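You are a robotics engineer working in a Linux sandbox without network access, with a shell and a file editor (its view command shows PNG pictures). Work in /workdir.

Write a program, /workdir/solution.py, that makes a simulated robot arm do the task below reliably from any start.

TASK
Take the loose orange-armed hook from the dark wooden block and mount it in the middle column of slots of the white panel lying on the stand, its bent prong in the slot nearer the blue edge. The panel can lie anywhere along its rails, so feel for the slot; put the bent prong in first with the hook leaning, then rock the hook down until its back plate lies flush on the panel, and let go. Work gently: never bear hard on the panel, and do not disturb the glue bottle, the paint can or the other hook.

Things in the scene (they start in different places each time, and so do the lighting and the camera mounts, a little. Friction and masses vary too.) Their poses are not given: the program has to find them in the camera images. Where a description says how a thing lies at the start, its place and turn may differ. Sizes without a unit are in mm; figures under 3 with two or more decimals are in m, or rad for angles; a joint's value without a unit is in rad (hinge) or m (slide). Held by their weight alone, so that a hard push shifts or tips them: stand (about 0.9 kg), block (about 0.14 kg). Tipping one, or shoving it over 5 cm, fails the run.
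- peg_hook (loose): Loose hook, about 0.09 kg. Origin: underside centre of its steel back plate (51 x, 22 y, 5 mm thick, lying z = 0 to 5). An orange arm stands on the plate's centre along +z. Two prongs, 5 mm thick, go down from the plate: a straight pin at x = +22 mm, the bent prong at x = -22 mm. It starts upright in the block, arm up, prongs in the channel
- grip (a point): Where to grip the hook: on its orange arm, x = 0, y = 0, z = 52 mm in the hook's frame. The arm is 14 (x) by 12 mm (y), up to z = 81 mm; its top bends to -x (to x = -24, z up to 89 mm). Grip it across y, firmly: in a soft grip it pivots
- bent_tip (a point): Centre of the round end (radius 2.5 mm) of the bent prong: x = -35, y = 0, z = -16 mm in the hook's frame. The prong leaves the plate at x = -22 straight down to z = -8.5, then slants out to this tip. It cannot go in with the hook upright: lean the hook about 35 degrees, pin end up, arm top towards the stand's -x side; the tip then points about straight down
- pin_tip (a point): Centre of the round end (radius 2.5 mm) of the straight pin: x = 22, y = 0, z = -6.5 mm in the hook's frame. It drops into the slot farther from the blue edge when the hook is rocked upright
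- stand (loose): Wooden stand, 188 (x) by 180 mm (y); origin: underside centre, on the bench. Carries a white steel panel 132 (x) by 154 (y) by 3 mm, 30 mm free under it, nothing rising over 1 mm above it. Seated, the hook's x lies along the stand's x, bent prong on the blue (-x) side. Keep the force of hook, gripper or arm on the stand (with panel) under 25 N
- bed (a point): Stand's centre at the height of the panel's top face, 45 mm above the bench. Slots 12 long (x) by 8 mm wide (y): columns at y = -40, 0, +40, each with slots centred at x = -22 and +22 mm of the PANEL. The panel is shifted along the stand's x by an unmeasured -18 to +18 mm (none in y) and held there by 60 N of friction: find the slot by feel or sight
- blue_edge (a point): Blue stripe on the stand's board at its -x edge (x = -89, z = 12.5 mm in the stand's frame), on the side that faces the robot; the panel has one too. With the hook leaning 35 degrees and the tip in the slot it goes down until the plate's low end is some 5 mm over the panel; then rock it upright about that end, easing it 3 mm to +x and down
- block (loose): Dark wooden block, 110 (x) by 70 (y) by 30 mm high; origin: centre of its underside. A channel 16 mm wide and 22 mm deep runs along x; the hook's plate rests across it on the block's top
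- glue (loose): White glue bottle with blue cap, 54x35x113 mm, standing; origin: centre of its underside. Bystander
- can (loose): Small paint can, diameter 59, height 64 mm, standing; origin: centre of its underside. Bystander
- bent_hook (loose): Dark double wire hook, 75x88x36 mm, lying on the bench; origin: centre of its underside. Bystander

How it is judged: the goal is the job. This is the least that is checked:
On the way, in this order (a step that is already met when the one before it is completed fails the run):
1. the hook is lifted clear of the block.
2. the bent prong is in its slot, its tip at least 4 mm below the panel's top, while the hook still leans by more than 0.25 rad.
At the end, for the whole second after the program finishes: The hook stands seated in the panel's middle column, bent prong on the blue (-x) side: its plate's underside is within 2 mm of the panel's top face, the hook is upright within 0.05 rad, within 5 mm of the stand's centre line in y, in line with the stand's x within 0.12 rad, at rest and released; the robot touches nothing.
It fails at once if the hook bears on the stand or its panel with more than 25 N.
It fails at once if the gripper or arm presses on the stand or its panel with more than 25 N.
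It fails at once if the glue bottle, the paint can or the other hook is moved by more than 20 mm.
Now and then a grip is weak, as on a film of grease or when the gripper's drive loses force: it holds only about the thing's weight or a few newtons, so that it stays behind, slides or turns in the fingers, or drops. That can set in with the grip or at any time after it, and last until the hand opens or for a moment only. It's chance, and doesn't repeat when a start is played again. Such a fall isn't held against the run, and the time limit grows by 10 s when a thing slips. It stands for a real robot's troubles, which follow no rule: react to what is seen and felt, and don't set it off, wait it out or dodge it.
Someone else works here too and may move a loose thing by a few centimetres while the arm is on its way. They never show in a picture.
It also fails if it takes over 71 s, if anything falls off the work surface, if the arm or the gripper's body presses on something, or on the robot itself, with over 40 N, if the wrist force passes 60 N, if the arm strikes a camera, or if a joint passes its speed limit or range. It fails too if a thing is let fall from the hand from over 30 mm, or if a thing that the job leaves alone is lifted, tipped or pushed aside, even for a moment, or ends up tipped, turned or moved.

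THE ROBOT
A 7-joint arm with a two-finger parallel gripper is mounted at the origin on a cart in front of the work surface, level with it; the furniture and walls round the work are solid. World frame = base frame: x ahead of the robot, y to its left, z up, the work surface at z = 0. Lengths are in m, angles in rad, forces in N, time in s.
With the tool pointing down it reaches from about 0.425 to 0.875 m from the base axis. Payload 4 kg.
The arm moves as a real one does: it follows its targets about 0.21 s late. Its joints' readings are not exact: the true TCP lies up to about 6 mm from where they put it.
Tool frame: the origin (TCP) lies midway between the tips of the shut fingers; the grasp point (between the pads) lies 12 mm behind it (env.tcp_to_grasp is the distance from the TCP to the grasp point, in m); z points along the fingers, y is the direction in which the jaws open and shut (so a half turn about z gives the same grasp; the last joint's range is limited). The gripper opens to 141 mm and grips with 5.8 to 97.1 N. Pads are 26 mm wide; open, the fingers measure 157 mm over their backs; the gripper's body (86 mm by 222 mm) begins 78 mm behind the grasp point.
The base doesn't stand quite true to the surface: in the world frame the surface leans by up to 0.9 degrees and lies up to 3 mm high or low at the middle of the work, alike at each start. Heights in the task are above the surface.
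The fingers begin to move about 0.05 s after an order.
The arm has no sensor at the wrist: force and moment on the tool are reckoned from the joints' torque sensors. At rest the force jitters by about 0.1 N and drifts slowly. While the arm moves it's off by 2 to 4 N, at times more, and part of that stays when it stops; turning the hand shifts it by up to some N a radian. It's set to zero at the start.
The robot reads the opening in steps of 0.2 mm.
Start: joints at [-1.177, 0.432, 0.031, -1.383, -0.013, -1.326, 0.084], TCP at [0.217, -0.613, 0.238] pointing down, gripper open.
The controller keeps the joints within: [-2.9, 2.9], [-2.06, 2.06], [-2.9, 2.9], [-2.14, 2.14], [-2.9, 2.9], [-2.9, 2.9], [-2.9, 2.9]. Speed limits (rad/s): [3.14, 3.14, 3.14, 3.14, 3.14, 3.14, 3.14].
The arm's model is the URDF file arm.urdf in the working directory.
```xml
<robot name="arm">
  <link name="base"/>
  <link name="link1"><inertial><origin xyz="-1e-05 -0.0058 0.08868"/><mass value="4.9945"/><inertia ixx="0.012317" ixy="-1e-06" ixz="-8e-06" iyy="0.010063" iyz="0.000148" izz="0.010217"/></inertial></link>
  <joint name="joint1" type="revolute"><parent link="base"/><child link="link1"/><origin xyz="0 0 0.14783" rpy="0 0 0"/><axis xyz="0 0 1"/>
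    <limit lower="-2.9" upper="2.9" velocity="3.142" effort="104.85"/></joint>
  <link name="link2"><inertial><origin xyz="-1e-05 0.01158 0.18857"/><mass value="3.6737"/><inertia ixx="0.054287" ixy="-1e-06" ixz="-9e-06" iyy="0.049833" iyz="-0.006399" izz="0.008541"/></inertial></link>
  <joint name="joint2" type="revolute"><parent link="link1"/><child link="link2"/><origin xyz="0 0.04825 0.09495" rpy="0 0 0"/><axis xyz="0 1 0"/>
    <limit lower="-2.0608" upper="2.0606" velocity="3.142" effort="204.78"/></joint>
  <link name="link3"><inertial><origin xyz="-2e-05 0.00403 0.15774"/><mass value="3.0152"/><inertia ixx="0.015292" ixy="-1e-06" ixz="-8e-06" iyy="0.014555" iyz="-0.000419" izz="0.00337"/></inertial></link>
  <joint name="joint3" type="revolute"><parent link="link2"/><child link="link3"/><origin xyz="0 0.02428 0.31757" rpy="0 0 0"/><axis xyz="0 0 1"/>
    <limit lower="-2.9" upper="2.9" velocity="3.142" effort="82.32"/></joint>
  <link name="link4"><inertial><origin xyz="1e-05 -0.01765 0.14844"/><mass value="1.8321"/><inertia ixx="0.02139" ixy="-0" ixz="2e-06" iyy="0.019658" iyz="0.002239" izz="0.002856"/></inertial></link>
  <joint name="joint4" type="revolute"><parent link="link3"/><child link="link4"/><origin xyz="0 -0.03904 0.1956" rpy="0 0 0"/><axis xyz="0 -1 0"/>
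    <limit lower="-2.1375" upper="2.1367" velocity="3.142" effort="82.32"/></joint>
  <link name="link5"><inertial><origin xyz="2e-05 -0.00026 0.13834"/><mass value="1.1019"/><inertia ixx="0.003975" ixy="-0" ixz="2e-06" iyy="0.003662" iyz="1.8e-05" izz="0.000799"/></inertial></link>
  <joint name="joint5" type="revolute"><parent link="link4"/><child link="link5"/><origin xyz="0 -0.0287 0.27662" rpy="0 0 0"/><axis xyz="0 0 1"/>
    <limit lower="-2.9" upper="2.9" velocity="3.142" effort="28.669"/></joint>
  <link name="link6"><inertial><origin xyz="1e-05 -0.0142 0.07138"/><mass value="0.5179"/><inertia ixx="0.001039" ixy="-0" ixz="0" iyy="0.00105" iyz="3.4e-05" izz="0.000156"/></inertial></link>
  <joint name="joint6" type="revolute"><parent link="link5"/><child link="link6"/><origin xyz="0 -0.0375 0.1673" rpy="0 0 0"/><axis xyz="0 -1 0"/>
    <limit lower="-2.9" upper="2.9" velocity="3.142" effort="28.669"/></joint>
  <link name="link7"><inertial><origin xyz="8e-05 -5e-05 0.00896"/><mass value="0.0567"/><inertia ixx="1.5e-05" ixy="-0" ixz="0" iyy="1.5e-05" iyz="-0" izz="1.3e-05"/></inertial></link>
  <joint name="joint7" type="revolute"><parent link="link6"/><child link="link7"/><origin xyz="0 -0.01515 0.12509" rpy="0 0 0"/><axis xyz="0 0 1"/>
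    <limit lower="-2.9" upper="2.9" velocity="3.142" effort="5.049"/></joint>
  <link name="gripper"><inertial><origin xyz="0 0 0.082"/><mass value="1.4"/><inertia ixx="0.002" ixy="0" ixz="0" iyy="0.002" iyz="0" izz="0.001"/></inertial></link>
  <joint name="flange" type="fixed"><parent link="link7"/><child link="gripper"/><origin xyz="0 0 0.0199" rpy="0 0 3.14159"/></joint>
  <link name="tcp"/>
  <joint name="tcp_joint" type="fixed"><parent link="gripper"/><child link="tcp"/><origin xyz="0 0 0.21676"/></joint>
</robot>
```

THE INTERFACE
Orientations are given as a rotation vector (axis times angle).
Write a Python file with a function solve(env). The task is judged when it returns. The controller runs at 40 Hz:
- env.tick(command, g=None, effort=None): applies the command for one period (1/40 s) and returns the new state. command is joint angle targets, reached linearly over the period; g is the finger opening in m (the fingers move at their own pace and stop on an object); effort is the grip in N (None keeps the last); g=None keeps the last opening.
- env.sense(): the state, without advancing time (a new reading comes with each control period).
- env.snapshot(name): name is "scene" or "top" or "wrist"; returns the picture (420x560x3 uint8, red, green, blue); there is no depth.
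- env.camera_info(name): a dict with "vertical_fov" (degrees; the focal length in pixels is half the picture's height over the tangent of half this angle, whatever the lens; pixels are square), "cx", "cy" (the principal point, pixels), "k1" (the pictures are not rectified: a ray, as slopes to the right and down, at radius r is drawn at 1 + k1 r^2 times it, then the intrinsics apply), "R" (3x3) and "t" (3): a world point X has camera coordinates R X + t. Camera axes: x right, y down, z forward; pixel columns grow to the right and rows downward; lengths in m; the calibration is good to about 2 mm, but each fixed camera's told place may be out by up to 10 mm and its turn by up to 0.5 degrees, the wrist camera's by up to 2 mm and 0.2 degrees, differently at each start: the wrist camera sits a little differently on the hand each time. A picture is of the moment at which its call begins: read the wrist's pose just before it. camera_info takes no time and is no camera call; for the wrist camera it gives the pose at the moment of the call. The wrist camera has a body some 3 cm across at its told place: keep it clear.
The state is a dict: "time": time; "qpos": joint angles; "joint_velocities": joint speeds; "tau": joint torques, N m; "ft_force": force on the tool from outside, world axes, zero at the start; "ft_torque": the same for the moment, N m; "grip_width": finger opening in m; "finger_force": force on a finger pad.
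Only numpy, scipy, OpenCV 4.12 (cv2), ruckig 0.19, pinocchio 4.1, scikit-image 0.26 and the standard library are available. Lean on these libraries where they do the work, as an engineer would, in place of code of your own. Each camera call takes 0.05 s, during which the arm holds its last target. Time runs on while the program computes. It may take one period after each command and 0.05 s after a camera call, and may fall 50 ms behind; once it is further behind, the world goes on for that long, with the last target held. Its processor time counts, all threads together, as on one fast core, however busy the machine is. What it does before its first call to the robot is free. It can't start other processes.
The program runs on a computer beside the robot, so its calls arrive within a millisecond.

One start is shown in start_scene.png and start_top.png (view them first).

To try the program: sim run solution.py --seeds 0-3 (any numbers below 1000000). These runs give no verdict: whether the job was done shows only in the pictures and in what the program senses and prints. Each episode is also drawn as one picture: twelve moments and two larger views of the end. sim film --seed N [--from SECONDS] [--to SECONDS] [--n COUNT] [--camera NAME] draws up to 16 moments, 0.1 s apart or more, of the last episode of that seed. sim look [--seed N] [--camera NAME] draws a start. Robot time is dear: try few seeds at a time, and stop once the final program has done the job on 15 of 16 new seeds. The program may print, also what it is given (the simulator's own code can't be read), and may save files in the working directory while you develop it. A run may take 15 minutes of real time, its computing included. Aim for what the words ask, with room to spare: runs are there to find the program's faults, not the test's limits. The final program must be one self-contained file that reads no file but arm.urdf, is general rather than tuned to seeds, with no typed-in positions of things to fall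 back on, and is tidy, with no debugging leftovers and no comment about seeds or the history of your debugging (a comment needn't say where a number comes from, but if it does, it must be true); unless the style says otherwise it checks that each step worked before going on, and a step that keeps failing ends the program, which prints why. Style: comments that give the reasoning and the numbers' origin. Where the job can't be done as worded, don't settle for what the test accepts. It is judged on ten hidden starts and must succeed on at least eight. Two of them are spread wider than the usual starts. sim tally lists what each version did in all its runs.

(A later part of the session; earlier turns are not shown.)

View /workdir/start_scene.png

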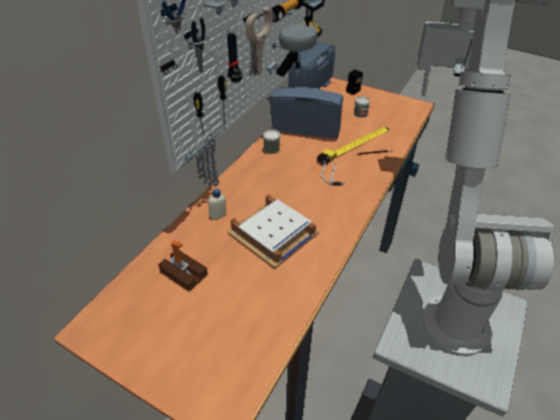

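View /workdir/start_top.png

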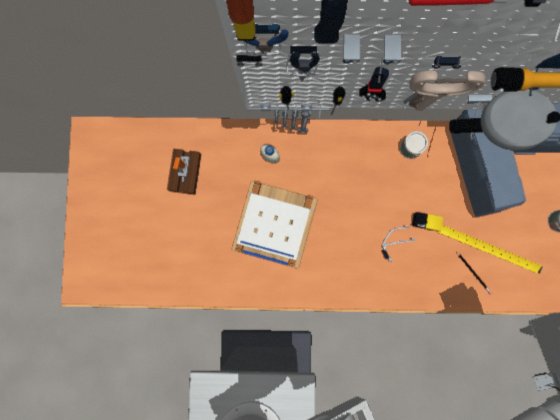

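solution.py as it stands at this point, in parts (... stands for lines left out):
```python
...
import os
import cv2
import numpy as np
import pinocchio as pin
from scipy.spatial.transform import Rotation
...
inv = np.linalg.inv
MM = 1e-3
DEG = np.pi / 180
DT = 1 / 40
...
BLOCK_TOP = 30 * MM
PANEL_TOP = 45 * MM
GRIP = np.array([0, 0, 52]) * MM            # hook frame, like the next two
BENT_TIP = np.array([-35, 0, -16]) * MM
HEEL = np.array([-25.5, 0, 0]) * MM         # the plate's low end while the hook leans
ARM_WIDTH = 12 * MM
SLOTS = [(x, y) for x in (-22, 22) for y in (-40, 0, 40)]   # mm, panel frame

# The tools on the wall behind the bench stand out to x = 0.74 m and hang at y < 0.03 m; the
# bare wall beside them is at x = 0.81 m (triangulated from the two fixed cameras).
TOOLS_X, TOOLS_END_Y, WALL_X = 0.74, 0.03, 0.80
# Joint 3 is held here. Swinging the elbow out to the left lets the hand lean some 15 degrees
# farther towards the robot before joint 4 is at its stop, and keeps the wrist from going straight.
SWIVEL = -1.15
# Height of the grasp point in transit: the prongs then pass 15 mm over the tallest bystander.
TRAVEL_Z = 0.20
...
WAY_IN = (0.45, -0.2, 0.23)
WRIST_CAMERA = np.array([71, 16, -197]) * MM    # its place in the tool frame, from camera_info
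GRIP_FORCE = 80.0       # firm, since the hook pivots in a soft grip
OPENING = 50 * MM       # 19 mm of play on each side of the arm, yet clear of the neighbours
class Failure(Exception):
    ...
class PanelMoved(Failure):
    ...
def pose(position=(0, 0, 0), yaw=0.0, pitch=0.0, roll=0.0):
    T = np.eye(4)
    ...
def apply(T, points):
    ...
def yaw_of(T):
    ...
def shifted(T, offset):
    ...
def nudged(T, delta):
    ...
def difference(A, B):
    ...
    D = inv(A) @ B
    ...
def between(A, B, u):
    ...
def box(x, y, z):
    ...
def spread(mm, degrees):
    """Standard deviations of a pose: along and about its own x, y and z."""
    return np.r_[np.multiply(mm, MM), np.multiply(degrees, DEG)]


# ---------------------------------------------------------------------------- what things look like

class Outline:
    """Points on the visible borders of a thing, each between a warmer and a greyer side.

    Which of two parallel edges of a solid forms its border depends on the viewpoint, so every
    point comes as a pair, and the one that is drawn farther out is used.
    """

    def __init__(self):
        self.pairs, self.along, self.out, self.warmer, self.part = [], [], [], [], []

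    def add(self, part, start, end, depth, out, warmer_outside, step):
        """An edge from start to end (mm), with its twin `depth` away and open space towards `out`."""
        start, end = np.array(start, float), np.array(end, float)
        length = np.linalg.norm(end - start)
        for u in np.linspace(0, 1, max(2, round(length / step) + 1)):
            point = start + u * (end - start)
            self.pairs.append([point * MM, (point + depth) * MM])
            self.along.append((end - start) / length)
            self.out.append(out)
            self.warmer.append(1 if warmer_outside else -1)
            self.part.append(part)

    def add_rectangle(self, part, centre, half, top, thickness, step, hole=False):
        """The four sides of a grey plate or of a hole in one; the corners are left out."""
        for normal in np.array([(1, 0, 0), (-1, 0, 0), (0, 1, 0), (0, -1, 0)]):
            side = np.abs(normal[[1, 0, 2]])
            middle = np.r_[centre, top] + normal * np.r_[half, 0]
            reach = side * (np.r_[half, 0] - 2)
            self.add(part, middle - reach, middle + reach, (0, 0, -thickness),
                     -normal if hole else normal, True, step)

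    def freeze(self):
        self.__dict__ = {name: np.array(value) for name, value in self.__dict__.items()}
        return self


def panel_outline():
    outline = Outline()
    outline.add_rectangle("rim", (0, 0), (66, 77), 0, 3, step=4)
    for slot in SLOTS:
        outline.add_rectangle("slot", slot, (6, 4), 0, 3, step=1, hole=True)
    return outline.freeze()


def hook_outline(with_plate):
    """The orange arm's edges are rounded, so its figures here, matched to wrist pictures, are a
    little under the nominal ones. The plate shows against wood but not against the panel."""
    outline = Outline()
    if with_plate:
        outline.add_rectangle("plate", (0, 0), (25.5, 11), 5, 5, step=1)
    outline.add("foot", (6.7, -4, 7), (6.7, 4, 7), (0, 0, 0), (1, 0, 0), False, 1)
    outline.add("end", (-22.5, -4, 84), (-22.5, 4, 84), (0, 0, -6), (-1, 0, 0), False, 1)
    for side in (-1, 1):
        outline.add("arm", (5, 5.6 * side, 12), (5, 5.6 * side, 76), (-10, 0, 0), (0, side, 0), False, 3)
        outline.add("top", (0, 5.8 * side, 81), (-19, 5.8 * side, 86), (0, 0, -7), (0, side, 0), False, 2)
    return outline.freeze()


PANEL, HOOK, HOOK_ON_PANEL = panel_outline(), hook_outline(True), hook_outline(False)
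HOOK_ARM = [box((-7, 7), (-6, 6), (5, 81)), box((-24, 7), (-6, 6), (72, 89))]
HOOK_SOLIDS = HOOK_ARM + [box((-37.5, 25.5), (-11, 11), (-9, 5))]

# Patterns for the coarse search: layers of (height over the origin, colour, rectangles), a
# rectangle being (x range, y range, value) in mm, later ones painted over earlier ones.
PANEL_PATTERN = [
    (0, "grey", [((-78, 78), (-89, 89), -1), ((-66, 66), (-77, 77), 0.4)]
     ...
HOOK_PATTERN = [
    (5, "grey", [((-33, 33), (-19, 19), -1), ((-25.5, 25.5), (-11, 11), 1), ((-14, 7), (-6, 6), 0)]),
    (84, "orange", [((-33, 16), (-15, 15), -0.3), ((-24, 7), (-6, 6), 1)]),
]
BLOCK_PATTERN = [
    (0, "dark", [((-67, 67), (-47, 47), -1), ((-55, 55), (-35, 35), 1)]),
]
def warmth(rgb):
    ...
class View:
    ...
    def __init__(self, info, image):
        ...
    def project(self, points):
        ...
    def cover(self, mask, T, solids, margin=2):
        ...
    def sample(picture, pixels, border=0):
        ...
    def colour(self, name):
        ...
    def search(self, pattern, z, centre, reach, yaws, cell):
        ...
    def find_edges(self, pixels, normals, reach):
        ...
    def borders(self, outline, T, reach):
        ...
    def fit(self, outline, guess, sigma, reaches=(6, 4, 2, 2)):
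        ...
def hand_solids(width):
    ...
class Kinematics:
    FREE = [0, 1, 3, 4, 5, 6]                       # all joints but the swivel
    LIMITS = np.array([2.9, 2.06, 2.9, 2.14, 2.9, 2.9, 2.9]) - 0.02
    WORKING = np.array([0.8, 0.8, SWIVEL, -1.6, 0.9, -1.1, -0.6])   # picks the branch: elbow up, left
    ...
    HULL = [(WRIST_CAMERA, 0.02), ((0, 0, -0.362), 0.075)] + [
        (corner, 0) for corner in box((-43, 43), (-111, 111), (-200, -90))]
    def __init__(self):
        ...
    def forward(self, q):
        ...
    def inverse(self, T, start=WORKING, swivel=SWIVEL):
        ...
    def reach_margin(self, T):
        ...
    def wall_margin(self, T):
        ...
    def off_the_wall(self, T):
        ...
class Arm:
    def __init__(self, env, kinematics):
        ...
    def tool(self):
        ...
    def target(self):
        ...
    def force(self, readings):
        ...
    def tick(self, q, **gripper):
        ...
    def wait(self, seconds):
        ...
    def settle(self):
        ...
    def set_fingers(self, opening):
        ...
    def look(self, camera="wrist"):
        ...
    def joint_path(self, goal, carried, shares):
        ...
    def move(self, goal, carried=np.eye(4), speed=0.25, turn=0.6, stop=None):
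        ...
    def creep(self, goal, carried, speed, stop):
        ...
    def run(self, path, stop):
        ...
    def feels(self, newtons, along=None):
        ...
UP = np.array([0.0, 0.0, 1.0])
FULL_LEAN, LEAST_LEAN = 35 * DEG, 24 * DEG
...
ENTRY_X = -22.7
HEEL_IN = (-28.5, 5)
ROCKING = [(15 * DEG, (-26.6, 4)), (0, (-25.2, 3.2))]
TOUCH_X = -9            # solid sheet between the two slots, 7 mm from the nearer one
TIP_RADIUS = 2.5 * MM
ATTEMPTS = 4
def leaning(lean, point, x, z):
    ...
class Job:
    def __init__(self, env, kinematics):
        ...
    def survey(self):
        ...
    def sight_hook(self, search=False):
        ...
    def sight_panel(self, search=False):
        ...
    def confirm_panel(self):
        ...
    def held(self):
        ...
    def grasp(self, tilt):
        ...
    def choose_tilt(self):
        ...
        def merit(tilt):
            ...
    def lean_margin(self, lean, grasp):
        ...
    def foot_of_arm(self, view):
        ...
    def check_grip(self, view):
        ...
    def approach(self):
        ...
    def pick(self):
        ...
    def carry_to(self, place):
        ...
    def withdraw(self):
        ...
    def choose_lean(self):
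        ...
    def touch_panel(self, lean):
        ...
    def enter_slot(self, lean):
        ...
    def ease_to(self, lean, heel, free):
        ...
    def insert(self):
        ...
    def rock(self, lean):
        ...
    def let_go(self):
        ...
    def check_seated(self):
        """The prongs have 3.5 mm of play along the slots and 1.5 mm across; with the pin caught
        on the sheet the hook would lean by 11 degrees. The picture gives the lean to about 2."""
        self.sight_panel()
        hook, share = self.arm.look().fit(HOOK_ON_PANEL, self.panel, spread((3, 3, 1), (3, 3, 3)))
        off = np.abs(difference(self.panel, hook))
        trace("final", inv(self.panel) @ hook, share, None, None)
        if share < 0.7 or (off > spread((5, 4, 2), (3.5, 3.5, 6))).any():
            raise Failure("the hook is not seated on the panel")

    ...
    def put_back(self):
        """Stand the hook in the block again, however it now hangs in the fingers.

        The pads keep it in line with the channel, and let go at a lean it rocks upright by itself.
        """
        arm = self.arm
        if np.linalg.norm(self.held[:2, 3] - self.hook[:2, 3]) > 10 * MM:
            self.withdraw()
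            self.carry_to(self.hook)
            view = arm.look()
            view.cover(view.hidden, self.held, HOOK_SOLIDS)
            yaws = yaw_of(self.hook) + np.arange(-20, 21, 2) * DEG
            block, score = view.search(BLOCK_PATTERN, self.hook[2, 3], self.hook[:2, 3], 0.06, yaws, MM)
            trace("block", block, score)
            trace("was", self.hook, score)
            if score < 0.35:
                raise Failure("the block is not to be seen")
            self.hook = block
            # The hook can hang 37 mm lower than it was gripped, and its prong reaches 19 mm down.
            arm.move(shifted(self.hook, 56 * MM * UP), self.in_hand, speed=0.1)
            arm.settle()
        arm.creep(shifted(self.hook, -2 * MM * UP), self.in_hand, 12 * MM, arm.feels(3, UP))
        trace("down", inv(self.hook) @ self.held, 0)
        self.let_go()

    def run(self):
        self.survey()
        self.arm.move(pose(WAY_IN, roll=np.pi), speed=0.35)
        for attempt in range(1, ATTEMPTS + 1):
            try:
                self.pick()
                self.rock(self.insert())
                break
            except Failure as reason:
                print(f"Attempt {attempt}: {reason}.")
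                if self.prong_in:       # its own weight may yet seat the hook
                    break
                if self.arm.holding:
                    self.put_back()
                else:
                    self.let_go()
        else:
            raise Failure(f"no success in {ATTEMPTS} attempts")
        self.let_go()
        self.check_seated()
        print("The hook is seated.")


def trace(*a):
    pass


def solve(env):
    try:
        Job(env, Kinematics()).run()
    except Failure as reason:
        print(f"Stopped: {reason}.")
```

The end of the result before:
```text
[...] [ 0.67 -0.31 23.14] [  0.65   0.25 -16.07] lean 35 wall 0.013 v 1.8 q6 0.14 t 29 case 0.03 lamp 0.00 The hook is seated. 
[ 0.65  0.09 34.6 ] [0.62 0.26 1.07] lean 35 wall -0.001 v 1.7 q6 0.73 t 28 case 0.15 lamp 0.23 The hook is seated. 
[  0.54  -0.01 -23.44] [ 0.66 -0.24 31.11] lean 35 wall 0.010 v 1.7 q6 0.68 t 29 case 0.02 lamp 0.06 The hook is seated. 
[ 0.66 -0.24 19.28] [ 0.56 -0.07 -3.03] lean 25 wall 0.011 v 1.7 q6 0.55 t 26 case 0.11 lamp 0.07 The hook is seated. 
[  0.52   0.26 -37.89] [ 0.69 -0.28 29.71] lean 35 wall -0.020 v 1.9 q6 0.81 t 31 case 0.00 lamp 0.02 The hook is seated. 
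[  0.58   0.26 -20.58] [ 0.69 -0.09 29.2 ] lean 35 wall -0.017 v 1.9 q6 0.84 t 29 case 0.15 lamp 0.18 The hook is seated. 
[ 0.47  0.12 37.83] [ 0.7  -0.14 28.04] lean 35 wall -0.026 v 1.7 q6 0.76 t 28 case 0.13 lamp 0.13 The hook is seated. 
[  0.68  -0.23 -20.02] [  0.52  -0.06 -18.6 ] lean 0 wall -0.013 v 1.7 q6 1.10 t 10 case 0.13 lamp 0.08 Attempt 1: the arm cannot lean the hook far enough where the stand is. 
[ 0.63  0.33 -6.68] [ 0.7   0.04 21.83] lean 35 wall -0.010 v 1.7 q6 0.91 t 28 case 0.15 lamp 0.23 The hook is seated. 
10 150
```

```bash
cd /workdir; cat > dev/fault.py <<'E'

_tick=_Env.tick
def _ftick(s,q,**k):
    t0,dur,g=FAULT;t=s.e.sense()['time']
    if not hasattr(s,'tg') and s.ff>50:s.tg=t;s.ph=0
    if hasattr(s,'tg'):
        if s.ph==0 and t>s.tg+t0:s.ph=1;k=dict(g=g,effort=80);print('%.1f FAULT'%t)
        elif s.ph==1 and 'g' in k:s.ph=2
        elif s.ph==1 and t>s.tg+t0+dur:s.ph=2;k=dict(g=0,effort=80)
    return _tick(s,q,**k)
_Env.tick=_ftick
E
i=0; for f in "(0.3,99,0.0128)" "(4.6,0.07,0.0128)" "(15,99,0.0126)" "(11.3,0.2,0.0128)"; do i=$((i+1)); (cat solution.py dev/wrap.py dev/fault.py; echo "FAULT=$f") > f$i.py; echo "== $f"; sim run f$i.py --seeds $((19+i)) | grep -v -E " (hook|panel) \[|printed"; done
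```

```text
== (0.3,99,0.0128)
seed 20: ran (39.98 s, 0.06 s of it while the program computed)
  peaks (forces smoothed over 0.04 s; joint_speed as a share of its limit): {'wrist_N': 5.05, 'joint_speed': 0.51}; upsets: ['stand was moved 26 mm at 1.9 s']
    4.0 tilt [586.77  83.6   72.26  12.79  14.38 179.68] [0.04 0.04]
    6.71 finger 80.1 0.011592
    6.9 inhand [  12.87    0.04   38.04    0.22   13.98 -179.98] 0.961
    7.0 FAULT
    7.11 finger 0.0 0.012144
    Attempt 1: the grip has lost its force.
    10.5 down [-0.    0.03 -1.81  0.    0.    0.  ] 0.0
    13.9 tilt [587.39  83.99  73.35  13.2   13.45 179.62] [0.04 0.05]
    16.56 finger 80.1 0.011592
    16.7 inhand [  12.07    0.03   38.53    0.17   13.26 -180.  ] 0.95
    20.3 lean  35.0
    22.3 foot  [0.49 0.09]
    24.1 touch  3.044
    25.6 foot  [0.5  0.09]
    27.6 foot  [0.5  0.09]
    30.1 rock [-28.52   0.02   5.04   0.01 -34.97   0.04] [0.15 0.83 0.61]
    33.2 rock [-27.22   0.13   3.49   0.12 -15.     0.05] [0.22 0.01 1.19]
    35.5 rock [-25.57  -0.24   3.11   0.03  -0.06  -0.02] [ 1.25 -1.33  3.21]
    36.4 seat [-0.1  -0.07  1.39  0.07  0.04 -0.03] 0.0
    36.83 finger 0.0 0.012512
    38.7 final [-0.41  0.02  0.14  1.89 -0.39 -0.32] 1.0
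    The hook is seated.
    log 101147
seed 20 drawn, picture: /workdir/pics/film_30_20.png
1 run
== (4.6,0.07,0.0128)
seed 21: ran (52.32 s, 0.12 s of it while the program computed)
  peaks (forces smoothed over 0.04 s; joint_speed as a share of its limit): {'wrist_N': 6.64, 'joint_speed': 0.53}
    3.5 tilt [ 472.24 -281.72   73.86   -6.76   14.15  179.54] [0.1  0.15]
    6.17 finger 80.1 0.011592
    6.3 inhand [ 12.66  -0.05  38.72   0.12  13.91 180.  ] 0.96
    10.6 lean  35.0
    10.8 FAULT
    10.87 finger 0.0 0.012144
    10.92 finger 42.4 0.011776
    10.94 finger 80.0 0.011592
    12.5 foot  [ nan 0.23]
    Attempt 1: the hook moved in the fingers.
    16.6 block [ 481.86 -282.66   32.88   -4.22    0.      0.  ] 0.863
    16.6 was [ 474.86 -282.66   32.88   -6.22    0.09   -0.65] 0.863
    21.9 down [ 0.02 -0.06 10.37  0.04  0.02 -0.02] 0.0
    22.34 finger 0.0 0.012696
    25.3 tilt [ 478.86 -282.18   73.31   -4.56   17.04  179.44] [0.08 0.14]
    27.97 finger 80.1 0.011592
    28.1 inhand [ 15.2    0.    38.19   0.1   16.93 179.99] 0.954
    32.3 lean  35.0
    36.3 touch  1.166
    42.2 rock [-28.48  -0.07   5.21  -0.1  -34.99   0.19] [ 0.07 -0.07  0.32]
    45.3 rock [-26.53  -0.21   4.55  -0.02 -15.01   0.11] [-0.73  0.44 -0.44]
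    47.6 rock [-25.24  -0.33   3.65   0.03  -0.08   0.01] [-2.37  0.37 -0.68]
    48.7 seat [ 0.44  0.37  1.16  0.08 -0.03  0.03] 0.0
    49.12 finger 0.0 0.012512
    51.0 final [-0.46  0.62 -0.24  0.13 -0.61  0.15] 1.0
    The hook is seated.
    log 101875
seed 21 drawn, picture: /workdir/pics/film_31_21.png
1 run
== (15,99,0.0126)
seed 22: ran (32.37 s, 0.07 s of it while the program computed)
  peaks (forces smoothed over 0.04 s; joint_speed as a share of its limit): {'wrist_N': 3.44, 'joint_speed': 0.51}
    4.2 tilt [574.42 177.19  72.26  11.15   0.21 179.36] [0.13 0.03]
    7.62 finger 80.1 0.011592
    7.8 inhand [  0.17   0.27  39.99   0.02  -0.07 179.97] 1.0
    11.6 lean  35.0
    15.7 touch  2.153
    21.6 rock [-28.46  -0.11   5.16  -0.05 -34.95   0.14] [ 0.3  -0.17  0.11]
    22.6 FAULT
    22.72 finger 0.4 0.012144
    24.7 rock [-26.55   0.42   3.3   -0.01 -14.96   0.08] [-0.97  0.09  1.28]
    27.0 rock [-25.44  -0.02   2.8   -0.01  -0.07   0.01] [-0.91 -0.03  1.3 ]
    28.8 seat [-0.01 -0.08 -2.85 -0.   -0.   -0.01] 0.0
    31.1 final [ 2.3   0.63 -0.23 -0.46 -0.5   0.24] 1.0
    The hook is seated.
    log 89529
seed 22 drawn, picture: /workdir/pics/film_32_22.png
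1 run
== (11.3,0.2,0.0128)
seed 23: ran (29.82 s, 0.07 s of it while the program computed)
  peaks (forces smoothed over 0.04 s; joint_speed as a share of its limit): {'wrist_N': 5.38, 'joint_speed': 0.51}; upsets: ['stand was moved 27 mm at 1.7 s']
    4.1 tilt [598.71 117.07  73.2  -15.68   9.2  179.25] [0.07 0.11]
    6.77 finger 80.0 0.011592
    6.9 inhand [  8.1    0.03  39.45   0.06   9.3  179.97] 0.957
    10.7 lean  35.0
    14.5 touch  3.09
    18.1 FAULT
    18.17 finger 0.2 0.012144
    18.39 finger 80.0 0.011408
    18.59 finger 26.0 0.011776
    20.4 rock [-28.52   0.03   5.01  -0.02 -35.07   0.11] [ 0.11 -0.18  2.06]
    23.5 rock [-27.54  -0.13   3.41  -0.03 -14.96   0.04] [-0.46  0.81  0.78]
    25.9 rock [-25.77  -0.96   2.99  -0.09  -0.16  -0.05] [-0.8  -0.34  1.93]
    25.97 finger 80.0 0.011592
    26.2 seat [-0.35 -1.    2.99 -0.08 -0.09 -0.09] 0.0
    26.67 finger 0.0 0.012512
    28.5 final [-2.76 -0.64 -0.08  0.25 -0.1   0.12] 1.0
    The hook is seated.
    log 120882
seed 23 drawn, picture: /workdir/pics/film_33_23.png
1 run
```

```bash
cd /workdir; cp solution.py dev/traced.py; python3 - <<'E'
import re
s=open('solution.py').read()
def rep(a,b):
    global s
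    assert s.count(a)==1,a
    s=s.replace(a,b)
def span(a,b,new):
    global s
    i=s.index(a);j=s.index(b,i);s=s[:i]+new+s[j:]
rep("def trace(*a):\n    pass\n\n\n","")
s=re.sub(r"^ +trace\(.*\n","",s,flags=re.M)
rep("import os\n\n","")
span("        here = os","        self.data",'        self.model = pin.buildModelFromUrdf("arm.urdf")\n')
span("# The tools on the wall","TOOLS_X,",'''# Limits for the hand, from triangulating the wall in the two fixed cameras: the middles of the
# tools that hang there lie at x = 0.75 to 0.77 m, their board ends at y = 0.01 m, and beside it
# the bench's rear edge is at x = 0.81 m. Each limit leaves 10 to 20 mm on that.
''')
span("class Outline:","def panel_outline",'''class Outline:
    """Points on the visible borders of a thing, each between a warmer and a greyer side.

    Which of two parallel edges of a solid forms its border depends on the viewpoint, so every
    point comes as a pair, and the one that is drawn farther out is used.
    """

    def __init__(self, rows):
        self.part, self.pairs, self.along, self.out, self.warmer = map(np.array, zip(*rows))


def edge(part, start, end, twin, out, step, warmer_outside=False):
    """Outline rows for an edge from start to end (mm), its twin `twin` away, open space to `out`."""
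    length = np.linalg.norm(np.subtract(end, start))
    along = np.subtract(end, start) / length
    return [(part, (point * MM, (point + twin) * MM), along, out, 1 if warmer_outside else -1)
            for point in np.linspace(start, end, round(length / step) + 1)]


def rectangle(part, centre, half, top, thickness, step, hole=False):
    """Outline rows for the sides of a grey plate or of a hole in one, up to 2 mm from the corners."""
    rows = []
    for normal in np.array([(1, 0, 0), (-1, 0, 0), (0, 1, 0), (0, -1, 0)]):
        middle = np.r_[centre, top] + normal * np.r_[half, 0]
        reach = np.abs(normal[[1, 0, 2]]) * (np.r_[half, 0] - 2)
        rows += edge(part, middle - reach, middle + reach, (0, 0, -thickness),
                     -normal if hole else normal, step, warmer_outside=True)
    return rows


''')
span("def panel_outline","PANEL, HOOK",'''def panel_outline():
    rows = rectangle("rim", (0, 0), (66, 77), 0, 3, step=4)
    for slot in SLOTS:
        rows += rectangle("slot", slot, (6, 4), 0, 3, step=1, hole=True)
    return Outline(rows)


def hook_outline(with_plate):
    """The orange arm's edges are rounded, so its figures here, matched to wrist pictures, are a
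    little under the nominal ones. The plate shows against wood but not against the panel."""
    rows = rectangle("plate", (0, 0), (25.5, 11), 5, 5, step=1) if with_plate else []
    rows += edge("foot", (6.7, -4, 7), (6.7, 4, 7), (0, 0, 0), (1, 0, 0), step=1)
    rows += edge("end", (-22.5, -4, 84), (-22.5, 4, 84), (0, 0, -6), (-1, 0, 0), step=1)
    for side in (-1, 1):
        rows += edge("arm", (5, 5.6 * side, 12), (5, 5.6 * side, 76), (-10, 0, 0), (0, side, 0), step=3)
        rows += edge("top", (0, 5.8 * side, 81), (-19, 5.8 * side, 86), (0, 0, -7), (0, side, 0), step=2)
    return Outline(rows)


''')
span("    def run(self):\n        self.survey","def solve",'''    def run(self):
        self.survey()
        self.arm.move(pose(WAY_IN, roll=np.pi), speed=0.35)
        for attempt in range(1, ATTEMPTS + 1):
            try:
                if self.arm.holding:
                    self.put_back()
                if attempt > 1:
                    self.let_go()
                self.pick()
                self.rock(self.insert())
                break
            except Failure as reason:
                print(f"Attempt {attempt}: {reason}.")
                if self.prong_in:       # once let go, its own weight may yet seat the hook
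                    break
        else:
            raise Failure(f"no success in {ATTEMPTS} attempts")
        self.let_go()
        self.check_seated()


''')
rep('''arm.feels(3, UP))
        self.let_go()
''','''arm.feels(3, UP))
''')
rep('''        off = np.abs(difference(self.panel, hook))
        if share < 0.7 or (off > spread((5, 4, 2), (3.5, 3.5, 6))).any():
            raise Failure("the hook is not seated on the panel")
''','''        off = difference(self.panel, hook)
        if share < 0.7 or (np.abs(off) > spread((5, 4, 2), (3.5, 3.5, 6))).any():
            raise Failure("the hook is not seated on the panel")
        print(f"The hook is seated: {off[0] / MM:+.1f} mm along the slots, {off[1] / MM:+.1f} mm across, "
              f"leaning {np.hypot(*off[3:5]) / DEG:.1f} degrees as far as the picture tells.")
''')
rep("# The hook can hang 37 mm lower than it was gripped, and its prong reaches 19 mm down.","# Held by its very top the hook hangs 37 mm lower, and its prong reaches 19 mm down.")
open('solution.py','w').write(s)
E
sed -n '300,900p' solution.py; awk 'length>115' solution.py
```

View /workdir/pics/film_33_23.png

```text

def hand_solids(width):
    """Boxes round the fingers and the gripper's body in the tool frame, sized to cover them in
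    the wrist pictures."""
    inner = width / 2 / MM
    return [box((-14, 14), (s * inner, s * (inner + 13)), (-80, 1)) for s in (-1, 1)] + [
        box((-43, 23), (-111, 111), (-90, -89))]


# ---------------------------------------------------------------------------- the arm

class Kinematics:
    FREE = [0, 1, 3, 4, 5, 6]                       # all joints but the swivel
    LIMITS = np.array([2.9, 2.06, 2.9, 2.14, 2.9, 2.9, 2.9]) - 0.02
    WORKING = np.array([0.8, 0.8, SWIVEL, -1.6, 0.9, -1.1, -0.6])   # picks the branch: elbow up, left
    # Spheres (tool frame, radius) that could meet the wall: camera, wrist, the body's corners.
    HULL = [(WRIST_CAMERA, 0.02), ((0, 0, -0.362), 0.075)] + [
        (corner, 0) for corner in box((-43, 43), (-111, 111), (-200, -90))]

    def __init__(self):
        self.model = pin.buildModelFromUrdf("arm.urdf")
        self.data = self.model.createData()
        self.tcp = self.model.getFrameId("tcp")

    def forward(self, q):
        pin.framesForwardKinematics(self.model, self.data, q)
        return self.data.oMf[self.tcp].homogeneous

    def inverse(self, T, start=WORKING, swivel=SWIVEL):
        """Damped Newton steps from `start`, regardless of the joints' limits; None if they fail."""
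        q = start.copy()
        q[2] = swivel
        for _ in range(60):
            error = difference(self.forward(q), T)
            if np.linalg.norm(error) < 1e-5:
                return q
            J = pin.computeFrameJacobian(self.model, self.data, q, self.tcp, pin.LOCAL)[:, self.FREE]
            step = np.linalg.solve(J.T @ J + 1e-5 * np.eye(6), J.T @ error)
            q[self.FREE] += step * min(1, 0.3 / np.abs(step).max())
        return None

    def reach_margin(self, T):
        """Room to the nearest joint limit, as a length: near its stop, the elbow (which is the
        joint that runs out) moves the wrist by 0.41 m per radian."""
        q = self.inverse(T)
        return -1.0 if q is None else 0.41 * (self.LIMITS - np.abs(q)).min()

    def wall_margin(self, T):
        margins = []
        for centre, radius in self.HULL:
            x, y, _ = apply(T, centre)
            margins.append((TOOLS_X if y - radius < TOOLS_END_Y else WALL_X) - x - radius)
        return min(margins)

    def off_the_wall(self, T):
        """T, drawn back if need be so that the hand stays 15 mm from the wall."""
        return shifted(T, (min(0, self.wall_margin(T) - 15 * MM), 0, 0))


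class Arm:
    def __init__(self, env, kinematics):
        self.env, self.kin = env, kinematics
        self.state = env.sense()
        self.q = np.array(self.state["qpos"])       # the last target
        self.forces = [np.array(self.state["ft_force"])]
        self.holding = False

    @property
    def tool(self):
        return self.kin.forward(np.array(self.state["qpos"]))

    @property
    def target(self):
        return self.kin.forward(self.q)

    def force(self, readings):
        return np.mean(self.forces[-readings:], 0)

    def tick(self, q, **gripper):
        self.q = q
        self.state = self.env.tick(q, **gripper)
        self.forces.append(np.array(self.state["ft_force"]))
        if self.holding and self.state["grip_width"] < ARM_WIDTH / 2:
            self.holding = False
            raise Failure("the hook left the fingers")

    def wait(self, seconds):
        for _ in range(round(seconds / DT)):
            self.tick(self.q)

    def settle(self):
        """Let the arm catch up with its target, which it follows 0.21 s late."""
        self.wait(0.35)

    def set_fingers(self, opening):
        """Move the fingers and wait until they have stopped."""
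        self.tick(self.q, g=opening, effort=GRIP_FORCE)
        widths = [np.inf] * 6
        while abs(widths[-6] - self.state["grip_width"]) > 0.3 * MM:
            self.tick(self.q)
            widths.append(self.state["grip_width"])

    def look(self, camera="wrist"):
        self.state = self.env.sense()
        view = View(self.env.camera_info(camera), self.env.snapshot(camera))
        if camera == "wrist":
            view.cover(view.hidden, self.tool, hand_solids(self.state["grip_width"]), margin=0)
        return view

    def joint_path(self, goal, carried, shares):
        """Targets that take the frame `carried` (given in the tool's) straight to `goal`."""
        start, back, path = self.target @ carried, inv(carried), [self.q]
        for u in shares:
            q = self.kin.inverse(between(start, goal, u) @ back, path[-1], self.q[2] + u * (SWIVEL - self.q[2]))
            if q is None or (np.abs(q) > self.kin.LIMITS).any():
                raise Failure(f"the way to {np.round(goal[:3, 3], 3)} is out of the arm's reach")
            path.append(q)
        return np.array(path[1:])

    def move(self, goal, carried=np.eye(4), speed=0.25, turn=0.6, stop=None):
        """A straight minimum-jerk move at the given mean speeds (m/s, rad/s).

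        `stop` is asked after each period; if it says yes the arm halts and False is returned.
        """
        delta = difference(self.target @ carried, goal)
        coarse = np.vstack([self.q, self.joint_path(goal, carried, np.linspace(0, 1, 17)[1:])])
        # The peak speed is 1.9 times the mean, so 1 rad/s keeps the joints to 60 % of their limit.
        joint_time = 16 * np.abs(np.diff(coarse, axis=0)).max() / 1.0
        length = np.linalg.norm(delta[:3])
        seconds = max(length / speed, np.linalg.norm(delta[3:]) / turn, joint_time, 0.3 + 2 * np.sqrt(length))
        u = np.linspace(0, 1, int(seconds / DT) + 2)[1:]
        return self.run(self.joint_path(goal, carried, u ** 3 * (10 - 15 * u + 6 * u ** 2)), stop)

    def creep(self, goal, carried, speed, stop):
        """A slow move at a steady speed, in which the joints do not stick and the force reads evenly."""
        seconds = np.linalg.norm(difference(self.target @ carried, goal)[:3]) / speed
        return self.run(self.joint_path(goal, carried, np.linspace(0, 1, int(seconds / DT) + 2)[1:]), stop)

    def run(self, path, stop):
        # With a stop condition, the watch goes on while the arm catches up.
        for q in list(path) + [path[-1]] * (12 if stop else 0):
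            self.tick(q)
            if stop and stop():
                self.tick(np.array(self.state["qpos"]))     # give up the target's lead at once
                return False
        return True

    def feels(self, newtons, along=None):
        """A stop condition: the force has changed by so much from now, in any or in one direction."""
        zero = self.force(6)
        if along is None:
            return lambda: np.linalg.norm(self.force(2) - zero) > newtons
        return lambda: (self.force(2) - zero) @ along > newtons


# ---------------------------------------------------------------------------- the job

UP = np.array([0.0, 0.0, 1.0])
FULL_LEAN, LEAST_LEAN = 35 * DEG, 24 * DEG
# The prong's way into the slot, in mm in the panel's frame, worked out from the sizes of prong
# and slot to leave about 2 mm on either side: the tip enters just short of the slot's centre,
# slides down along the prong's slant until the heel is 5 mm up, and the hook rocks about the heel.
ENTRY_X = -22.7
HEEL_IN = (-28.5, 5)
ROCKING = [(15 * DEG, (-26.6, 4)), (0, (-25.2, 3.2))]
TOUCH_X = -9            # solid sheet between the two slots, 7 mm from the nearer one
TIP_RADIUS = 2.5 * MM
ATTEMPTS = 4


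def leaning(lean, point, x, z):
    """The hook's pose in the panel's frame with its `point` at x, z (mm) in the middle column."""
    return pose((x * MM, 0, z * MM), pitch=-lean) @ pose(-point)


class Job:
    def __init__(self, env, kinematics):
        self.kin = kinematics
        self.arm = Arm(env, kinematics)
        self.tcp_to_grasp = env.tcp_to_grasp
        self.hook = self.panel = None       # last known poses
        self.in_hand = None                 # the hook's pose in the tool frame
        self.foot_offset = None             # px; see check_grip
        self.prong_in = False

    # ---- finding things

    def survey(self):
        """Rough poses from the top camera, searched over the bench within the arm's reach."""
        view = self.arm.look("top")
        centre, reach = (0.58, 0), (0.22, 0.5)
        self.hook, score = view.search(HOOK_PATTERN, BLOCK_TOP, centre, reach, np.arange(-180, 180, 10) * DEG, 2.5 * MM)
        if score < 0.35:
            raise Failure("the top camera does not see the hook")
        self.panel, score = view.search(PANEL_PATTERN, PANEL_TOP, centre, reach, np.arange(-70, 71, 5) * DEG, 3 * MM)
        if score < 0.4:
            raise Failure("the top camera does not see the panel")

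    def sight_hook(self, search=False):
        """Measure the standing hook; True if it is found. A search needs the hook's top in view."""
        view = self.arm.look()
        guess = self.hook
        if search:
            yaws = yaw_of(guess) + np.arange(-40, 41, 5) * DEG
            guess, _ = view.search(HOOK_PATTERN, BLOCK_TOP, guess[:2, 3], 0.07, yaws, MM)
        hook, share = view.fit(HOOK, pose(guess[:3, 3], yaw_of(guess)), spread((5, 5, 3), (0.7, 0.7, 8)))
        if share > 0.7:
            self.hook = hook
        return share > 0.7

    def sight_panel(self, search=False):
        """Measure the panel, past the held hook if there is one; True if it is found."""
        view = self.arm.look()
        if self.arm.holding:
            if not self.prong_in:
                self.check_grip(view)
            view.cover(view.hidden, self.held, HOOK_SOLIDS)
        guess, sigma = self.panel, spread((3, 3, 2), (0.4, 0.4, 1))
        if search:
            yaws = yaw_of(guess) + np.arange(-30, 31, 2.5) * DEG
            guess, _ = view.search(PANEL_PATTERN, PANEL_TOP, guess[:2, 3], 0.08, yaws, 2 * MM)
            sigma = spread((5, 5, 5), (1, 1, 5))
        panel, share = view.fit(PANEL, guess, sigma)
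        if share > 0.7:
            self.panel = panel
        return share > 0.7

    def confirm_panel(self):
        """From one arm pose to the next the panel's measured place varies by about 1 mm."""
        before = self.panel
        if not self.sight_panel() or np.linalg.norm(difference(before, self.panel)[:3]) > 3 * MM:
            raise PanelMoved("the stand does not stay in place")

    # ---- the grip

    @property
    def held(self):
        return self.arm.tool @ self.in_hand

    def grasp(self, tilt):
        """The tool's pose in the hook's frame; a positive tilt leans the hand to the pin's side."""
        return pose(GRIP, pitch=tilt, roll=np.pi) @ pose((0, 0, self.tcp_to_grasp))

    def choose_tilt(self):
        """One tilt of the hand on the hook must serve the whole job: leaning away from the robot
        nears the wall, leaning towards it uses up the elbow's range once the hook leans too."""
        def merit(tilt):
            grasp = self.grasp(tilt)
            pick, seat = self.hook @ grasp, self.panel @ grasp
            wall = min(self.kin.wall_margin(pick), self.kin.wall_margin(seat))
            least, full = (self.lean_margin(lean, grasp) for lean in (LEAST_LEAN, FULL_LEAN))
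            # In order of rank: that the job can be done at all, 10 mm to the wall, the full lean
            # with room for the stand to be moved, more room to the wall, a straight grasp.
            return (min(wall, self.kin.reach_margin(pick), least - 5 * MM, 0), min(wall, 10 * MM),
                    min(full, 25 * MM), min(wall, 30 * MM), -abs(tilt))
        return max(np.arange(-20, 21) * DEG, key=merit)

    def lean_margin(self, lean, grasp):
        """The arm's reach to spare with the prong right in at this lean, which is its tightest spot."""
        return self.kin.reach_margin(self.panel @ leaning(lean, HEEL, *HEEL_IN) @ grasp)

    def foot_of_arm(self, view):
        """How far (px) the foot of the orange arm is from where in_hand puts it; None if unseen."""
        _, pixels, normals, _, _, _ = view.borders(HOOK, self.held, 2)
        foot = HOOK.part == "foot"
        offsets, found = view.find_edges(pixels[foot], normals[foot], 5)
        return np.median(offsets[found]) if found.sum() >= 3 else None

    def check_grip(self, view):
        """The foot of the arm shows against the plate whatever lies behind. It moves by 1 px for
        each degree that the hook turns and each 3 mm that it slides; shadows shift it by up to 0.8 px."""
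        if self.arm.state["finger_force"] < GRIP_FORCE / 2:
            raise Failure("the grip has lost its force")
        offset = self.foot_of_arm(view)
        if offset is None or abs(offset - self.foot_offset) > 1.2:
            raise Failure("the hook moved in the fingers")

    def approach(self):
        """Bring the open fingers round the hook's arm; returns the grasp."""
        arm = self.arm
        arm.tick(arm.q, g=OPENING)
        grasp = self.grasp(self.choose_tilt())
        # 30 mm short of the hook, so that the fingers hide none of it.
        over = shifted(self.hook @ grasp, (-0.03, 0, TRAVEL_Z - BLOCK_TOP - GRIP[2]))
        arm.move(self.kin.off_the_wall(over), speed=0.35)
        arm.settle()
        if not self.sight_hook(search=True):
            raise Failure("the hook is not standing in its block")
        grasp = self.grasp(self.choose_tilt())

        # Someone may move the block meanwhile, so look again at each stage and go on only when
        # the hook is where the hand expects it. At 55 mm the fingertips are above the hook's top.
        for height, tolerance in ((55 * MM, 5 * MM), (0, 1.5 * MM)):
            for _ in range(3):
                if not arm.move(shifted(self.hook @ grasp, height * UP), speed=0.15, stop=arm.feels(12)):
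                    raise Failure("the hand met something on its way to the hook")
                if not self.sight_hook():
                    raise Failure("the hook is no longer where it was")
                if np.linalg.norm(difference(shifted(self.hook @ grasp, height * UP), arm.tool)[:2]) < tolerance:
                    break
        return grasp

    def pick(self):
        """Grip the standing hook and lift it clear."""
        arm = self.arm
        grasp = self.approach()
        arm.set_fingers(0)
        if abs(arm.state["grip_width"] - ARM_WIDTH) > 1.5 * MM:
            raise Failure(f"the fingers closed to {arm.state['grip_width'] / MM:.1f} mm, not on the arm")
        # The pads centre the hook and square it to the hand; its height and lean stay as they were.
        seen = inv(arm.tool) @ self.hook
        guess = inv(grasp)
        guess[[0, 2], 3] = seen[[0, 2], 3]
        guess = nudged(guess, np.r_[0, 0, 0, 0, difference(guess, seen)[4], 0])
        view = arm.look()
        hook, share = view.fit(HOOK, arm.tool @ guess, spread((2, 2, 0.3), (0.2, 0.2, 0.5)))
        self.in_hand = inv(arm.tool) @ hook
        self.foot_offset = self.foot_of_arm(view)
        if share < 0.5 or self.foot_offset is None:
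            raise Failure("the hook does not sit in the fingers as it should")
        self.hook, arm.holding = hook, True

        # 25 mm takes the bent prong (18.5 mm long) out of the channel.
        arm.move(shifted(self.hook, 25 * MM * UP), self.in_hand, speed=0.04)
        arm.settle()
        self.check_grip(arm.look())

    # ---- mounting

    def carry_to(self, place):
        """Lift the hook to the travelling height and bring it upright over `place`, but 60 mm
        short, so that hook and fingers hide little of what is there."""
        arm = self.arm
        height = TRAVEL_Z - GRIP[2]
        arm.move(shifted(self.held, (height - self.held[2, 3]) * UP), self.in_hand, speed=0.12)
        over = pose((place[0, 3], place[1, 3], height), yaw_of(place)) @ pose((-0.06, 0, 0))
        arm.move(self.kin.off_the_wall(over @ inv(self.in_hand)))
        arm.settle()

    def withdraw(self):
        """Back off along the bent prong's slant, in case its tip is in a slot."""
        self.arm.move(self.held @ pose((13 * MM, 0, 7.5 * MM)), self.in_hand, speed=0.02, stop=self.arm.feels(8))

    def choose_lean(self):
        """The full lean, or as much of it as the elbow allows."""
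        for lean in np.arange(FULL_LEAN, LEAST_LEAN - 1e-6, -DEG):
            if self.lean_margin(lean, inv(self.in_hand)) > 3 * MM:
                return lean
        raise Failure("the arm cannot lean the hook far enough where the stand is")

    def touch_panel(self, lean):
        """Feel the panel with the tip. One picture leaves the hook's distance from the camera
        open by up to 4 mm; the height of the touch fixes it."""
        arm = self.arm
        arm.move(self.panel @ leaning(lean, BENT_TIP, TOUCH_X, 13), self.in_hand, speed=0.1, turn=0.4)
        arm.settle()
        self.confirm_panel()
        if arm.creep(self.panel @ leaning(lean, BENT_TIP, TOUCH_X, -4), self.in_hand, 5 * MM, arm.feels(2.5, UP)):
            raise Failure("the tip did not meet the panel")
        tip = apply(self.held, BENT_TIP)
        sight = apply(self.held, (7 * MM, 0, 7 * MM)) - apply(arm.tool, WRIST_CAMERA)
        # By 2.5 N the arm has given way by some 0.3 mm.
        gap = apply(inv(self.panel), tip)[2] - TIP_RADIUS + 0.3 * MM
        if abs(gap) > 8 * MM:
            raise Failure("the tip met something well off the panel's height")
        self.in_hand = inv(arm.tool) @ shifted(self.held, -gap * sight / sight[2])
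        arm.move(self.panel @ leaning(lean, BENT_TIP, TOUCH_X, 8), self.in_hand)

    def enter_slot(self, lean):
        """Lower the tip into the slot. If it lands on the sheet, look again, then try round about."""
        arm = self.arm
        for dx, dy in ((0, 0), (0, 0), (0, 2), (0, -2), (3, 0), (-3, 0)):
            aim = pose((dx * MM, dy * MM, 0))
            arm.move(self.panel @ aim @ leaning(lean, BENT_TIP, ENTRY_X, 8), self.in_hand)
            arm.settle()
            self.confirm_panel()
            entered = leaning(lean, BENT_TIP, ENTRY_X, -2)
            if arm.creep(self.panel @ aim @ entered, self.in_hand, 6 * MM, arm.feels(4, UP)):
                # Feeling nothing proves little if the grip gave way or the stand went; look.
                self.confirm_panel()
                # If it took an offset to get in, the hook's pose in the hand was out by as much.
                self.in_hand = self.in_hand @ inv(entered) @ inv(aim) @ entered
                self.prong_in = True
                return
            arm.move(shifted(self.held, 6 * MM * UP), self.in_hand)
        raise Failure("the tip does not find the slot")

    def ease_to(self, lean, heel, free):
        """With the prong in the slot, take the heel to its place, giving way to what the hook meets.

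        `free` is the force read before the prong went in. Turning the hand shifts the reading
        by up to 5 N over the whole rock, hence one limit for this step and a wider one for all.
        """
        arm = self.arm
        for _ in range(5):
            zero, step_limit = arm.force(6), arm.feels(6)
            if arm.move(self.panel @ leaning(lean, HEEL, *heel) @ pose(HEEL), self.in_hand @ pose(HEEL),
                        speed=6 * MM, turn=0.13,
                        stop=lambda: step_limit() or np.linalg.norm(arm.force(2) - free) > 13):
                return
            push = arm.force(2) - zero
            give = 1.2 * MM * push / np.linalg.norm(push)
            self.in_hand = inv(arm.tool) @ shifted(self.held, -give)
            arm.move(shifted(self.held, 2 * give), self.in_hand)
            arm.settle()
        raise Failure("the prong jams in the slot")

    def insert(self):
        """Find the panel and get the tip into its slot; returns the lean."""
        for _ in range(3):
            self.carry_to(self.panel)
            if not self.sight_panel(search=True):
                continue
            lean = self.choose_lean()
            try:
                self.touch_panel(lean)
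                self.enter_slot(lean)
                return lean
            except PanelMoved:
                self.withdraw()
        raise Failure("the panel is not to be seen, or does not stay in place")

    def rock(self, lean):
        arm = self.arm
        # From here on the slot and the panel keep a slipping hook within a few mm of its path, so
        # the rock goes on regardless, and the result is judged by sight once the hand is off.
        free = arm.force(6)
        for lean, heel in [(lean, HEEL_IN)] + ROCKING:
            self.ease_to(lean, heel, free)
            self.sight_panel()
        arm.creep(self.panel @ pose((0, 0, -3 * MM)), self.in_hand, 4 * MM, arm.feels(3.5, UP))

    def let_go(self):
        """Open the fingers and lift them past the hook's top."""
        arm = self.arm
        arm.holding = False
        arm.settle()
        arm.set_fingers(OPENING)
        arm.move(self.kin.off_the_wall(shifted(arm.target, 70 * MM * UP)), speed=0.1)
        arm.settle()

    def check_seated(self):
        """The prongs have 3.5 mm of play along the slots and 1.5 mm across; with the pin caught
        on the sheet the hook would lean by 11 degrees. The picture gives the lean to about 2."""
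        self.sight_panel()
        hook, share = self.arm.look().fit(HOOK_ON_PANEL, self.panel, spread((3, 3, 1), (3, 3, 3)))
        off = difference(self.panel, hook)
        if share < 0.7 or (np.abs(off) > spread((5, 4, 2), (3.5, 3.5, 6))).any():
            raise Failure("the hook is not seated on the panel")
        print(f"The hook is seated: {off[0] / MM:+.1f} mm along the slots, {off[1] / MM:+.1f} mm across, "
              f"leaning {np.hypot(*off[3:5]) / DEG:.1f} degrees as far as the picture tells.")

    # ---- when something goes wrong

    def put_back(self):
        """Stand the hook in the block again, however it now hangs in the fingers.

        The pads keep it in line with the channel, and let go at a lean it rocks upright by itself.
        """
        arm = self.arm
        if np.linalg.norm(self.held[:2, 3] - self.hook[:2, 3]) > 10 * MM:
            self.withdraw()
            self.carry_to(self.hook)
            view = arm.look()
            view.cover(view.hidden, self.held, HOOK_SOLIDS)
            yaws = yaw_of(self.hook) + np.arange(-20, 21, 2) * DEG
            block, score = view.search(BLOCK_PATTERN, self.hook[2, 3], self.hook[:2, 3], 0.06, yaws, MM)
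            if score < 0.35:
                raise Failure("the block is not to be seen")
            self.hook = block
            # Held by its very top the hook hangs 37 mm lower, and its prong reaches 19 mm down.
            arm.move(shifted(self.hook, 56 * MM * UP), self.in_hand, speed=0.1)
            arm.settle()
        arm.creep(shifted(self.hook, -2 * MM * UP), self.in_hand, 12 * MM, arm.feels(3, UP))

    def run(self):
        self.survey()
        self.arm.move(pose(WAY_IN, roll=np.pi), speed=0.35)
        for attempt in range(1, ATTEMPTS + 1):
            try:
                if self.arm.holding:
                    self.put_back()
                if attempt > 1:
                    self.let_go()
                self.pick()
                self.rock(self.insert())
                break
            except Failure as reason:
                print(f"Attempt {attempt}: {reason}.")
                if self.prong_in:       # once let go, its own weight may yet seat the hook
                    break
        else:
            raise Failure(f"no success in {ATTEMPTS} attempts")
        self.let_go()
        self.check_seated()


def solve(env):
    try:
        Job(env, Kinematics()).run()
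    except Failure as reason:
        print(f"Stopped: {reason}.")
        self.hook, score = view.search(HOOK_PATTERN, BLOCK_TOP, centre, reach, np.arange(-180, 180, 10) * DEG, 2.5 * MM)
        self.panel, score = view.search(PANEL_PATTERN, PANEL_TOP, centre, reach, np.arange(-70, 71, 5) * DEG, 3 * MM)
```

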